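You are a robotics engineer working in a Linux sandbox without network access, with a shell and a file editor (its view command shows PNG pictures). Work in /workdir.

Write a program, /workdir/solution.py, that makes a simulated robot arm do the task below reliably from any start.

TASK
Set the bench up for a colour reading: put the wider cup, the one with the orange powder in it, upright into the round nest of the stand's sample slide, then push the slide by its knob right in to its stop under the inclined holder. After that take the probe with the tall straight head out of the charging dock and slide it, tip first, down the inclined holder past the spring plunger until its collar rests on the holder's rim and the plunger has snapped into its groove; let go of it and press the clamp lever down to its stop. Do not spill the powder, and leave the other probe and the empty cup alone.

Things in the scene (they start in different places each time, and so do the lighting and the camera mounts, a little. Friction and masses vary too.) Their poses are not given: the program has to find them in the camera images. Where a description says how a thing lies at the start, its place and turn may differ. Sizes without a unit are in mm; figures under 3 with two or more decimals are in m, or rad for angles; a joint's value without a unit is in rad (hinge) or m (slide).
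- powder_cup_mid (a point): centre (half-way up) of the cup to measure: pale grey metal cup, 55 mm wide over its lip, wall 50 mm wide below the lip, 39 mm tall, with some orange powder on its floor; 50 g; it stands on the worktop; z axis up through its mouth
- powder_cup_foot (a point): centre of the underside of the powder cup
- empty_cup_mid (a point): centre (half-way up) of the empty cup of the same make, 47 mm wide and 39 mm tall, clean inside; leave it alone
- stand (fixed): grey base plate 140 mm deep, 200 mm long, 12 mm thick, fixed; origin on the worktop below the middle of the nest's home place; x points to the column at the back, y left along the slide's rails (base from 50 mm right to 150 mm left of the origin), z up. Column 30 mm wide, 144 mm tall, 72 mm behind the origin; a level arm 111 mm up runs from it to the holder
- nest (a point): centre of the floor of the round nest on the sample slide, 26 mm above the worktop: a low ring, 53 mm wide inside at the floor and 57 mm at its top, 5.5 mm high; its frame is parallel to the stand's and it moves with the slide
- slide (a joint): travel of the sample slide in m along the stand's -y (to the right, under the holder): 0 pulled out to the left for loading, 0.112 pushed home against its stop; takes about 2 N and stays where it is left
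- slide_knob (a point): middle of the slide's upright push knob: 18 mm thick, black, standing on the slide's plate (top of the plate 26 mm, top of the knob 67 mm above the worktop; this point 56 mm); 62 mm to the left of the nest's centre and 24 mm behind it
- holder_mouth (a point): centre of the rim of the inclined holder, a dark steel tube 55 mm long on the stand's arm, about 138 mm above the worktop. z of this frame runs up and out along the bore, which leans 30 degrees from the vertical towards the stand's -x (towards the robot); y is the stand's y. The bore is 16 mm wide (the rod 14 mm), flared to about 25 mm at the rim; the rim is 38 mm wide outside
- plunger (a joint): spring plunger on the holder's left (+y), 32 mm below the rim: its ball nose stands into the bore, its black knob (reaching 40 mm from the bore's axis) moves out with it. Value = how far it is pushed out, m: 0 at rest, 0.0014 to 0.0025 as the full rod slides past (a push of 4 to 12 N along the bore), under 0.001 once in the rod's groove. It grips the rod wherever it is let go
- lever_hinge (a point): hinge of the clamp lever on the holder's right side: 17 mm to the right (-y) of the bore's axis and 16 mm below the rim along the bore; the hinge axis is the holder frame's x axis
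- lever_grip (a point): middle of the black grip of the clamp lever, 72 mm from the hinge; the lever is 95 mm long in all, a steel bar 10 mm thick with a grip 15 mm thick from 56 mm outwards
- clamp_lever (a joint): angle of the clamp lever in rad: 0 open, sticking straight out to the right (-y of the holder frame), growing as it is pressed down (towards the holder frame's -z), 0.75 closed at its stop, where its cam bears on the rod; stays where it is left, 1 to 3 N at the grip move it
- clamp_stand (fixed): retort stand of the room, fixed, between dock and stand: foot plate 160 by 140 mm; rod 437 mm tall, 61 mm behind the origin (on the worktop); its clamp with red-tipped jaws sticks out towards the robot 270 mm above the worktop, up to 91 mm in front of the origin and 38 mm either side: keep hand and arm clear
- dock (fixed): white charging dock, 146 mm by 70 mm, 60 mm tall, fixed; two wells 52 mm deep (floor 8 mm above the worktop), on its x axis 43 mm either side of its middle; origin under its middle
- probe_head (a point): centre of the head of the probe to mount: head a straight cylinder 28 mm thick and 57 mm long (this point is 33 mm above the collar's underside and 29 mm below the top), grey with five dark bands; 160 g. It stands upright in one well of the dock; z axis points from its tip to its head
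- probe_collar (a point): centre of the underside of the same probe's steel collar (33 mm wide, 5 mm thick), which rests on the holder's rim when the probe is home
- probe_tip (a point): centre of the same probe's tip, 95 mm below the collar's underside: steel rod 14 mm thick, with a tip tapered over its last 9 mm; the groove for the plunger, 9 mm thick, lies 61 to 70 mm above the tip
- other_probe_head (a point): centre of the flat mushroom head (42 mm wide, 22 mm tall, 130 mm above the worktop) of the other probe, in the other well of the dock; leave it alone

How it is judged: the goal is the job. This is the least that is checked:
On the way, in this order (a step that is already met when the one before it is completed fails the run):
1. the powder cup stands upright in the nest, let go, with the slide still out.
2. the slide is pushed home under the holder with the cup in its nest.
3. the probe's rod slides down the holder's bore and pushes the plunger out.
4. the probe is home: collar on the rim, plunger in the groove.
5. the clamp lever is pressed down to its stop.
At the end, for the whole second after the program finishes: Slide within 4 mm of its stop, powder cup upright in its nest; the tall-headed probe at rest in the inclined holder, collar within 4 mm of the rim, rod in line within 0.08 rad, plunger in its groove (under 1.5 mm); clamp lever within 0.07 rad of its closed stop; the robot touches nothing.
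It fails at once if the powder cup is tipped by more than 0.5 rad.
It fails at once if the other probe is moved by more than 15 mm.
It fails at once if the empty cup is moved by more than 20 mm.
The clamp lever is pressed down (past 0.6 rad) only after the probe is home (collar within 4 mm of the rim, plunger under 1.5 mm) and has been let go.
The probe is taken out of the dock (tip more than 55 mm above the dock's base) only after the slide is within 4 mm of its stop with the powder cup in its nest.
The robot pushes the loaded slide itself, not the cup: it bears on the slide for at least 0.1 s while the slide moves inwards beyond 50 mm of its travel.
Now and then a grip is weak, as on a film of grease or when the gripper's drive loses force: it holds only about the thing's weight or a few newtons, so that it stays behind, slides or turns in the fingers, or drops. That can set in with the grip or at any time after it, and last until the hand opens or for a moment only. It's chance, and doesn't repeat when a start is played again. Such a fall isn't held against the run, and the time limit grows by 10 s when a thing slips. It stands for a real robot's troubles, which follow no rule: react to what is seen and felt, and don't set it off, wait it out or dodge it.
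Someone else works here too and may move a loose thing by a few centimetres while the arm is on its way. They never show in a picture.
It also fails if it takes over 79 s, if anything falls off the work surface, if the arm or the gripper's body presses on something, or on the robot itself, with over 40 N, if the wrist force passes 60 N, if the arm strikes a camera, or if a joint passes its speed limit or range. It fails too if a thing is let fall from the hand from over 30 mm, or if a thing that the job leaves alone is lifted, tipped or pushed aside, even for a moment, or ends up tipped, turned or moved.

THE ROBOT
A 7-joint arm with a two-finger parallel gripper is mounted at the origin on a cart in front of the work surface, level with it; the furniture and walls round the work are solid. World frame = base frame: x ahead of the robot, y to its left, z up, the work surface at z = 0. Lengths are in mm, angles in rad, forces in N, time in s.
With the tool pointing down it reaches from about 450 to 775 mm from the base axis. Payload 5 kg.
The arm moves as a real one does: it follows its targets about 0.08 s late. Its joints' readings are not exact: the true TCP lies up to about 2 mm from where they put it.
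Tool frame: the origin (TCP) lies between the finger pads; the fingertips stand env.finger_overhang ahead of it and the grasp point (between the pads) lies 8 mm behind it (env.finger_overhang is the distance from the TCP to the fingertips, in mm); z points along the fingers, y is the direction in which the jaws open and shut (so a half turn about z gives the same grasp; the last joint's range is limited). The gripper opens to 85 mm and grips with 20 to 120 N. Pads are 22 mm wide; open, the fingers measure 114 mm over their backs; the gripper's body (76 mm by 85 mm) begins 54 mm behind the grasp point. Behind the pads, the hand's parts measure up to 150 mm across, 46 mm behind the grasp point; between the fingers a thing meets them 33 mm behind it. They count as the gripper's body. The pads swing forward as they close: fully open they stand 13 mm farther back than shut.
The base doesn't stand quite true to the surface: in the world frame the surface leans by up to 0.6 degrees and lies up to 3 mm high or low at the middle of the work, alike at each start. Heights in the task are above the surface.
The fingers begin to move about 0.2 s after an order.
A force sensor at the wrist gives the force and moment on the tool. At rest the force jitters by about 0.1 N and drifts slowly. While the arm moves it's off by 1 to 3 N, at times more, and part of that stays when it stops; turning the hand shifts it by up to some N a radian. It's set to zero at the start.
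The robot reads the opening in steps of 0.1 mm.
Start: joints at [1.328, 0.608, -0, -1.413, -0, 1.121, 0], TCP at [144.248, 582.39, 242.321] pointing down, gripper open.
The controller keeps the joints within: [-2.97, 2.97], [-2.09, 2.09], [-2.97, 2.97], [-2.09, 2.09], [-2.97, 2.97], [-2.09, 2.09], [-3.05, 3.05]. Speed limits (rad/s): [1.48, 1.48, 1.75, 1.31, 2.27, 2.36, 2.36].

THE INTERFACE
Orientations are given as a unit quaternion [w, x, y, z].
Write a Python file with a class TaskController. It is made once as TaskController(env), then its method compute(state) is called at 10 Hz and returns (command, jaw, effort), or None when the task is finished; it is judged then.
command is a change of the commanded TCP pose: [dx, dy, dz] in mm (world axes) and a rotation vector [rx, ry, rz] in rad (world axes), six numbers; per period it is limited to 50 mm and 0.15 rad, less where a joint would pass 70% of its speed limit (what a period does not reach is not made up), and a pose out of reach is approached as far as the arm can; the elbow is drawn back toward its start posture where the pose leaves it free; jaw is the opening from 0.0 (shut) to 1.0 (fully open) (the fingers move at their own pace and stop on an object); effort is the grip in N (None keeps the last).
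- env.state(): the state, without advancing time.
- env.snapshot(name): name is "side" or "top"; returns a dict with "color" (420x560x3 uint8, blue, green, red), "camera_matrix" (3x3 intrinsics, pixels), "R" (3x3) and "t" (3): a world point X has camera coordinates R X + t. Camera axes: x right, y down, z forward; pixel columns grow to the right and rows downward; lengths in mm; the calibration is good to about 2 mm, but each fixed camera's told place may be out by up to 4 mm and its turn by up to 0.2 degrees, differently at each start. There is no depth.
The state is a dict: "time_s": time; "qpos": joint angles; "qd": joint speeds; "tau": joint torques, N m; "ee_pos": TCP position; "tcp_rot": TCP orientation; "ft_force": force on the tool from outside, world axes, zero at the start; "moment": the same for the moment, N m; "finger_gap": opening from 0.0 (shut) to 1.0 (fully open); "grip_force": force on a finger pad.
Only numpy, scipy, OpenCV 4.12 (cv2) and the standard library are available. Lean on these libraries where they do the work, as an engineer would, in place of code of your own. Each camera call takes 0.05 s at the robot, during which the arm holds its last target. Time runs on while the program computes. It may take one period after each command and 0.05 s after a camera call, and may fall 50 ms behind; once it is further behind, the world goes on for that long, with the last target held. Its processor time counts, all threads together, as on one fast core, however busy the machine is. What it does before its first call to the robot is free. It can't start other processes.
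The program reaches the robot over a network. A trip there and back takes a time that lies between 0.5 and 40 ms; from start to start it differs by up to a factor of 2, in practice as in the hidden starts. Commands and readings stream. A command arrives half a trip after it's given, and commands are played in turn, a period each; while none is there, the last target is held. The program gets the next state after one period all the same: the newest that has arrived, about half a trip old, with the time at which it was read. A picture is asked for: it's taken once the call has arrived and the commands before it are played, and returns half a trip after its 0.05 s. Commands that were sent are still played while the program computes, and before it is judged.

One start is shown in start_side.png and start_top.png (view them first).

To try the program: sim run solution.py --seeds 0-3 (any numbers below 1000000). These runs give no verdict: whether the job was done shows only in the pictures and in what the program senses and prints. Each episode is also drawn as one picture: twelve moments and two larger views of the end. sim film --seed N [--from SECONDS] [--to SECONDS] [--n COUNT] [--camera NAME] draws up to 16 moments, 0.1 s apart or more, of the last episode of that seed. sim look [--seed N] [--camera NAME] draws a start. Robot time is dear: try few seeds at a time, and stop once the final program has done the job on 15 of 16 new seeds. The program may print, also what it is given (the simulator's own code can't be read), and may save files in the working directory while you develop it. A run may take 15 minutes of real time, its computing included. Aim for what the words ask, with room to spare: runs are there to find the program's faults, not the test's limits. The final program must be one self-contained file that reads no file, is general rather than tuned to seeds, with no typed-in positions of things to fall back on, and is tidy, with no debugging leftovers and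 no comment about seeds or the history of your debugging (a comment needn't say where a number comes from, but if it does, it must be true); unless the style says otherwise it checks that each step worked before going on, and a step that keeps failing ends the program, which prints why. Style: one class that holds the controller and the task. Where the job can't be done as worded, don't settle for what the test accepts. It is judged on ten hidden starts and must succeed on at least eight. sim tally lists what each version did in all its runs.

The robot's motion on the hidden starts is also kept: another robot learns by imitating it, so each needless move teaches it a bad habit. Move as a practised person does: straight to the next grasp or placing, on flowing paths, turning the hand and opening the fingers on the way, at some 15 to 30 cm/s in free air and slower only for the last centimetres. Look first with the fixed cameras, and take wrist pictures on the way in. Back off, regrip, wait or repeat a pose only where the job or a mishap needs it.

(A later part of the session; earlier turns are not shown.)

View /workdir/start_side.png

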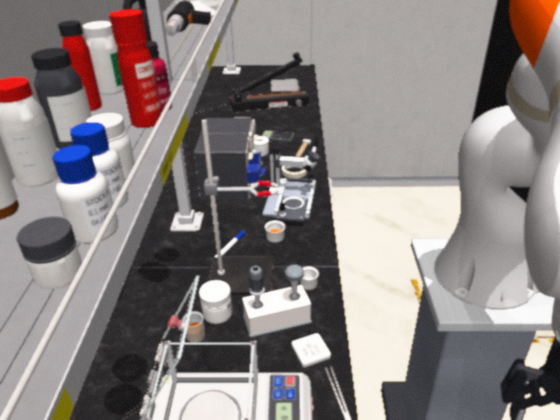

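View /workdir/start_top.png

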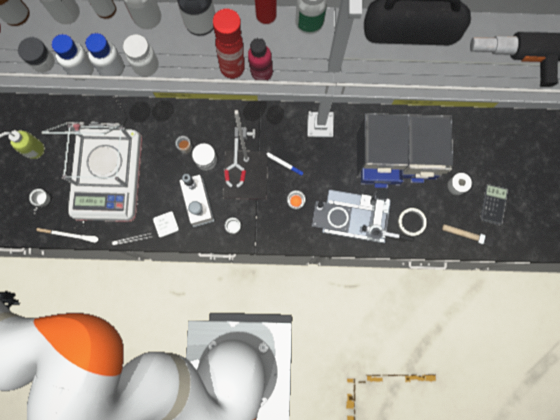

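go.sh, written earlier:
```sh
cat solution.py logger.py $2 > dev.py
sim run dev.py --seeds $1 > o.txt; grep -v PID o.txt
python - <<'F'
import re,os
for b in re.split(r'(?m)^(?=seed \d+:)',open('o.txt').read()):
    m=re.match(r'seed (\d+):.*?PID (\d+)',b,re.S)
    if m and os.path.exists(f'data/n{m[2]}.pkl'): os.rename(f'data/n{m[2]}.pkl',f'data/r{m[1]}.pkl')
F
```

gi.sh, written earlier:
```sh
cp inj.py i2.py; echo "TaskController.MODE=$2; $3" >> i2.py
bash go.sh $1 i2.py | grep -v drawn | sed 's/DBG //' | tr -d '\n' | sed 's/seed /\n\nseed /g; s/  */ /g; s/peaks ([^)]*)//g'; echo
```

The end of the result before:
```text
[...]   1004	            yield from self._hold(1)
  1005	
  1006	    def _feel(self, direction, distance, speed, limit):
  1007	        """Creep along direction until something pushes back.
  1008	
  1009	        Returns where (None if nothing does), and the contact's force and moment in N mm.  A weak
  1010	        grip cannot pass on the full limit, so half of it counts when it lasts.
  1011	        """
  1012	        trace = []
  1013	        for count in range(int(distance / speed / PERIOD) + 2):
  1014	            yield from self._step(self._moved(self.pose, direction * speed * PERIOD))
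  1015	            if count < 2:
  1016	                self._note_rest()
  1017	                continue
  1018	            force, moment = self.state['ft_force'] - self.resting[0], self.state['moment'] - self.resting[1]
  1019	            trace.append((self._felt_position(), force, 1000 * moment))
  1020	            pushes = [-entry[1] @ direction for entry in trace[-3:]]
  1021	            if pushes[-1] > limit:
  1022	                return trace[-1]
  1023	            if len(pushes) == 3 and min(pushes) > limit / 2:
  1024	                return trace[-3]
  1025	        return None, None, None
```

```bash
cd /workdir && sed -n 712,783p solution.py; cat ed.py go.sh gi.sh inj.py logger.py t10.py; sim tally | tail -30
```

```text
        pad, (rows, cols) = 32, view.shape
        wide = np.pad(view, pad, mode='edge')

        def shifted(offset):
            i, j = np.rint(offset[:2] / CELL).astype(int) + pad
            return wide[i:i + rows, j:j + cols]

        return sum(np.clip(shifted(b) - np.max([shifted(d) for d in ds], axis=0), -3, 3)
                   for b, *ds in zip(bright, *dark)) / len(bright)

    @staticmethod
    def _peaks(score, count):
        i, j = np.nonzero(score == cv2.dilate(score, np.ones((15, 15), np.uint8)))
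        return [(np.array([BENCH_X[i[k]], BENCH_Y[j[k]], 0.0]), score[i[k], j[k]])
                for k in np.argsort(-score[i, j])[:count]]

    def _best_shift(self, pic, centre, bright, dark, reach, step=1.5, bonus=lambda places: 0):
        """The place near centre, at its height, where the bright points most outshine the dark ones."""
        steps = np.arange(-reach, reach + 0.1, step)
        places = centre + self._grid(steps, steps, [0])
        contrast = np.tanh((self._sample(pic, places[:, None] + bright) - self._sample(pic, places[:, None] + dark)) / 4)
        best = np.argmax(contrast.mean(axis=1) + bonus(places))
        return places[best], contrast[best]

    @staticmethod
    def _circle(radius, z=0.0, start=0.0, stop=360.0, step=12.0):
        a = np.radians(np.arange(start, stop, step))
        return np.c_[radius * np.cos(a), radius * np.sin(a), np.full(len(a), z)]

    def _ring_marks(self, radius, z, ridge, start=0.0, stop=360.0, slides=0.0):
        out = self._circle(1.0, 0.0, start, stop, 7.5)
        return np.c_[radius * out + z * UP, out, np.tile([ridge, slides], (len(out), 1))]

    @staticmethod
    def _line_marks(a, b, z, ridge=0.0):
        a, b = np.array([*a, z], float), np.array([*b, z], float)
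        length = np.linalg.norm(b - a)
        points = np.linspace(a, b, int(length / 4) + 2)
        return np.c_[points, np.tile([*np.cross(b - a, UP) / length, ridge, 0.0], (len(points), 1))]

    def _fit(self, pic, marks, origin, yaw=0.0, slide=0.0):
        """Fit a thing's marks to a picture; returns origin, yaw, slide and the share of marks seen.

        A mark is a point, its outward normal, the half width of the bright ridge there (0 for an
        edge that is bright inside), and whether it moves with the slide.
        """
        origin = np.array(origin, float)
        ridge, slides = marks[:, 6:7], marks[:, 7]
        span = np.where(ridge > 0, ridge, 2.5)
        for reach in (6.0, 4.0, 3.0, 3.0):
            turn = self._turn(yaw)
            arm = marks[:, :3] @ turn.T + np.outer(slides * slide, turn[:, 1])
            out = marks[:, 3:6] @ turn.T
            steps = np.arange(-reach, reach + 0.1, 0.25)
            inner, mid, outer = (self._sample(pic, origin + arm[:, None] + (steps + k * span)[..., None] * out[:, None],
                                              'mono') for k in (-1, 0, 1))
            response = np.where(ridge > 0, mid - (inner + outer) / 2, inner - outer)
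            peak = response.max(axis=1)
            crest = np.clip(response - 0.7 * peak[:, None], 0, None) + 1e-9
            miss = crest @ steps / crest.sum(axis=1)
            seen = np.clip(peak / 25 - 0.2, 0, 1) * (np.abs(steps[response.argmax(axis=1)]) < reach)
            # Unknowns: x, y, yaw, slide, and the bloom that fattens bright things.
            rows = np.c_[out[:, :2], np.cross(arm, out)[:, 2] / 100, slides * marks[:, 4], ridge == 0]
            move = np.zeros(5)
            for _ in range(4):
                weight = seen / (1 + ((miss - rows @ move) / (0.35 * reach)) ** 2)
                move = np.linalg.solve(rows.T * weight @ rows + np.diag([0.05] * 4 + [3]), rows.T * weight @ miss)
            origin[:2] += move[:2]
            yaw += move[2] / 100
            slide += move[3]
        return origin, yaw, slide, weight.mean()

def sub(s,a,b,new):
    i=s.index(a); j=s.index(b,i); return s[:i]+new+s[j:]
def rep(s,a,b):
    assert s.count(a)==1,(s.count(a),a); return s.replace(a,b)
cat solution.py logger.py $2 > dev.py
sim run dev.py --seeds $1 > o.txt; grep -v PID o.txt
python - <<'F'
import re,os
for b in re.split(r'(?m)^(?=seed \d+:)',open('o.txt').read()):
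    m=re.match(r'seed (\d+):.*?PID (\d+)',b,re.S)
    if m and os.path.exists(f'data/n{m[2]}.pkl'): os.rename(f'data/n{m[2]}.pkl',f'data/r{m[1]}.pkl')
F
cp inj.py i2.py; echo "TaskController.MODE=$2; $3" >> i2.py
bash go.sh $1 i2.py | grep -v drawn | sed 's/DBG //' | tr -d '\n' | sed 's/seed /\n\nseed /g; s/  */ /g; s/peaks ([^)]*)//g'; echo

_L = TaskController
class TaskController(_L):
    MODE = None
    def _task(s):
        s.once = set()
        yield from super()._task()
    def first(s, k):
        if k in s.once or k not in s.MODE: return False
        s.once.add(k); print('INJECT', k); return True
    def _set_cup_down(s, place):
        if s.first('ringy'): place = s._moved(place, [0, 6.5, 0])
        if s.first('ringx'): place = s._moved(place, [-6, 0, 0])
        if s.first('ringloose'): place = s._moved(place, [0, 7, 0]); s.grip_wavered = True
        yield from super()._set_cup_down(place)
    def _choose_probe_grasp(s):
        g, h = super()._choose_probe_grasp()
        if s.first('turn+'): g[6] += .3
        if s.first('turn-'): g[6] -= .2
        if s.first('slid'): g[2] += 14
        if s.first('miss'): g[2] += 50
        if s.first('lay'): g[5], g[6] = np.radians(110), np.radians(60); s.once.add('laying')
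        return g, h
    def _grip(s, thing, e, w):
        yield from super()._grip(thing, e, w)
        if thing == 'cup' and s.first('cupdown'):
            yield from s._line(s._moved(s.pose, [0, -25, 6]), 80); s.cup = s.pose[:3] * [1, 1, 0]; s.held = None
            raise Mishap('injected')
        if 'laying' in s.once:
            s.once.discard('laying'); h = np.array([np.cos(s.H), np.sin(s.H), 0])
            g = np.r_[s.AT, 70, s._lean(h), s.H + np.pi, np.radians(60)]
            yield from s._travel(g, s._obstacles(), leave=70 * UP)
            yield from s._line(s._moved(g, -45 * UP), 60); print('laid', (g[:3] - 40 * h).round(), np.degrees(s.H))
            s.probe = g[:3] * [1, 1, 0]; s.held = None
            raise Mishap('injected')
    def _insert(s, home):
        if s.first('early'): home = s._moved(home, 50 * s._holder()[1][:, 2])
        yield from super()._insert(home)

import pickle as _pk, os as _os, time as _t
_Base = TaskController
class TaskController(_Base):
    def __init__(s, env):
        s.nrow = 0; s.f = open('/workdir/data/n%d.pkl' % _os.getpid(), 'wb')
        super().__init__(env); print('PID', _os.getpid())
    def put(s, d): _pk.dump(d, s.f); s.f.flush()
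    def _look(s, c):
        q = s.env.snapshot; raw = []
        class E: snapshot = staticmethod(lambda n: (raw.append(q(n)), raw[0])[1])
        env, s.env = s.env, E; out = super()._look(c); s.env = env; p = raw[0]
        s.put(dict(cam=c, k=s.nrow, pose=s.pose.copy(), state=s.env.state(), **{k: p[k] for k in ('color', 'R', 't', 'camera_matrix')}))
        return out
    def compute(s, st):
        t = _t.process_time()
        try: c = super().compute(st)
        except Exception:
            import traceback; traceback.print_exc(); print(traceback.format_exc()); c = None
        g = s.steps; names = []
        while g is not None and getattr(g, 'gi_frame', None): names.append(g.gi_frame.f_code.co_name); g = g.gi_yieldfrom
        s.nrow += 1; s.put(dict(st=st, felt=s._felt_position(), pose=s.pose.copy(), op=s.opening, where='/'.join(n.strip('_') for n in names[1:]), cpu=_t.process_time() - t,
            scene={k: np.copy(v) for k, v in s.__dict__.items() if k in ('stand','stand_yaw','nest_out','cup','probe','top_error')}))
        return c
from off import *
import io,contextlib
from t8 import setup
ims=[]
for sd in map(int,sys.argv[1:]):
  L,e,T=setup(sd)
  for p in L['pics']:
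    if p['cam']!='side' or p['k']>=len(L['rows']) or p['k']==0 or 'enter_holder/hold' not in L['rows'][p['k']-1]['where']: continue
    T._shift_scene(L['rows'][p['k']]['scene']['stand']-T.stand); T.pose=p['pose']; e.d['side']=p; T._see_probe_in_hand(); q=T._look('side'); m,H=T._holder()
    U,V=np.meshgrid(np.arange(-40,40.,.5),np.arange(20,-170,-.5))
    uv=T._project(q,p['pose'][:3]+U[...,None]*H[:,0]+V[...,None]*H[:,2]).astype('f4')
    a,b=[cv2.remap(x['color'],uv,None,cv2.INTER_CUBIC) for x in(p,L['pics'][1])]
    d=np.clip(128+3*(a.astype(int)-b),0,255).astype('u1')
    for im in(a,d): im[120,::4]=(0,255,0); im[310,::4]=(0,255,0); im[::4,80]=(0,255,0)
    cv2.putText(a,str(sd),(3,15),0,.5,(0,255,255)); ims.append(np.vstack([a,d]))
cv2.imwrite('pics/a.png',np.hstack(ims))
version 1, cap.py: 1 runs, on seeds 0; peak wrist force 0 N, highest fall 0 mm, largest shift of a thing to be left alone 2 mm
version 2, cap.py: 11 runs, on seeds 1-11; peak wrist force 0 N, highest fall 0 mm, largest shift of a thing to be left alone 2 mm
version 3, cap.py: 24 runs, on seeds 12-35; peak wrist force 0 N, highest fall 0 mm, largest shift of a thing to be left alone 2 mm
version 4, dev.py: 1 runs, on seeds 2; peak wrist force 54 N, highest fall 2 mm, largest shift of a thing to be left alone 2 mm
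version 5, dev.py: 1 runs, on seeds 0; peak wrist force 27 N, highest fall 0 mm, largest shift of a thing to be left alone 2 mm
version 6, dev.py: 4 runs, on seeds 1-4; peak wrist force 50 N, highest fall 0 mm, largest shift of a thing to be left alone 2 mm
version 7, dev.py: 8 runs, on seeds 5-12; peak wrist force 39 N, highest fall 0 mm, largest shift of a thing to be left alone 2 mm
version 8, dev.py: 8 runs, on seeds 13-20; peak wrist force 54 N, highest fall 0 mm, largest shift of a thing to be left alone 2 mm
version 9, dev.py: 1 runs, on seeds 21; peak wrist force 27 N, highest fall 0 mm, largest shift of a thing to be left alone 2 mm
version 10, dev.py: 1 runs, on seeds 22; peak wrist force 31 N, highest fall 0 mm, largest shift of a thing to be left alone 2 mm
version 11, dev.py: 1 runs, on seeds 23; peak wrist force 61 N, highest fall 2 mm, largest shift of a thing to be left alone 2 mm
The program as it stands hasn't run.
```

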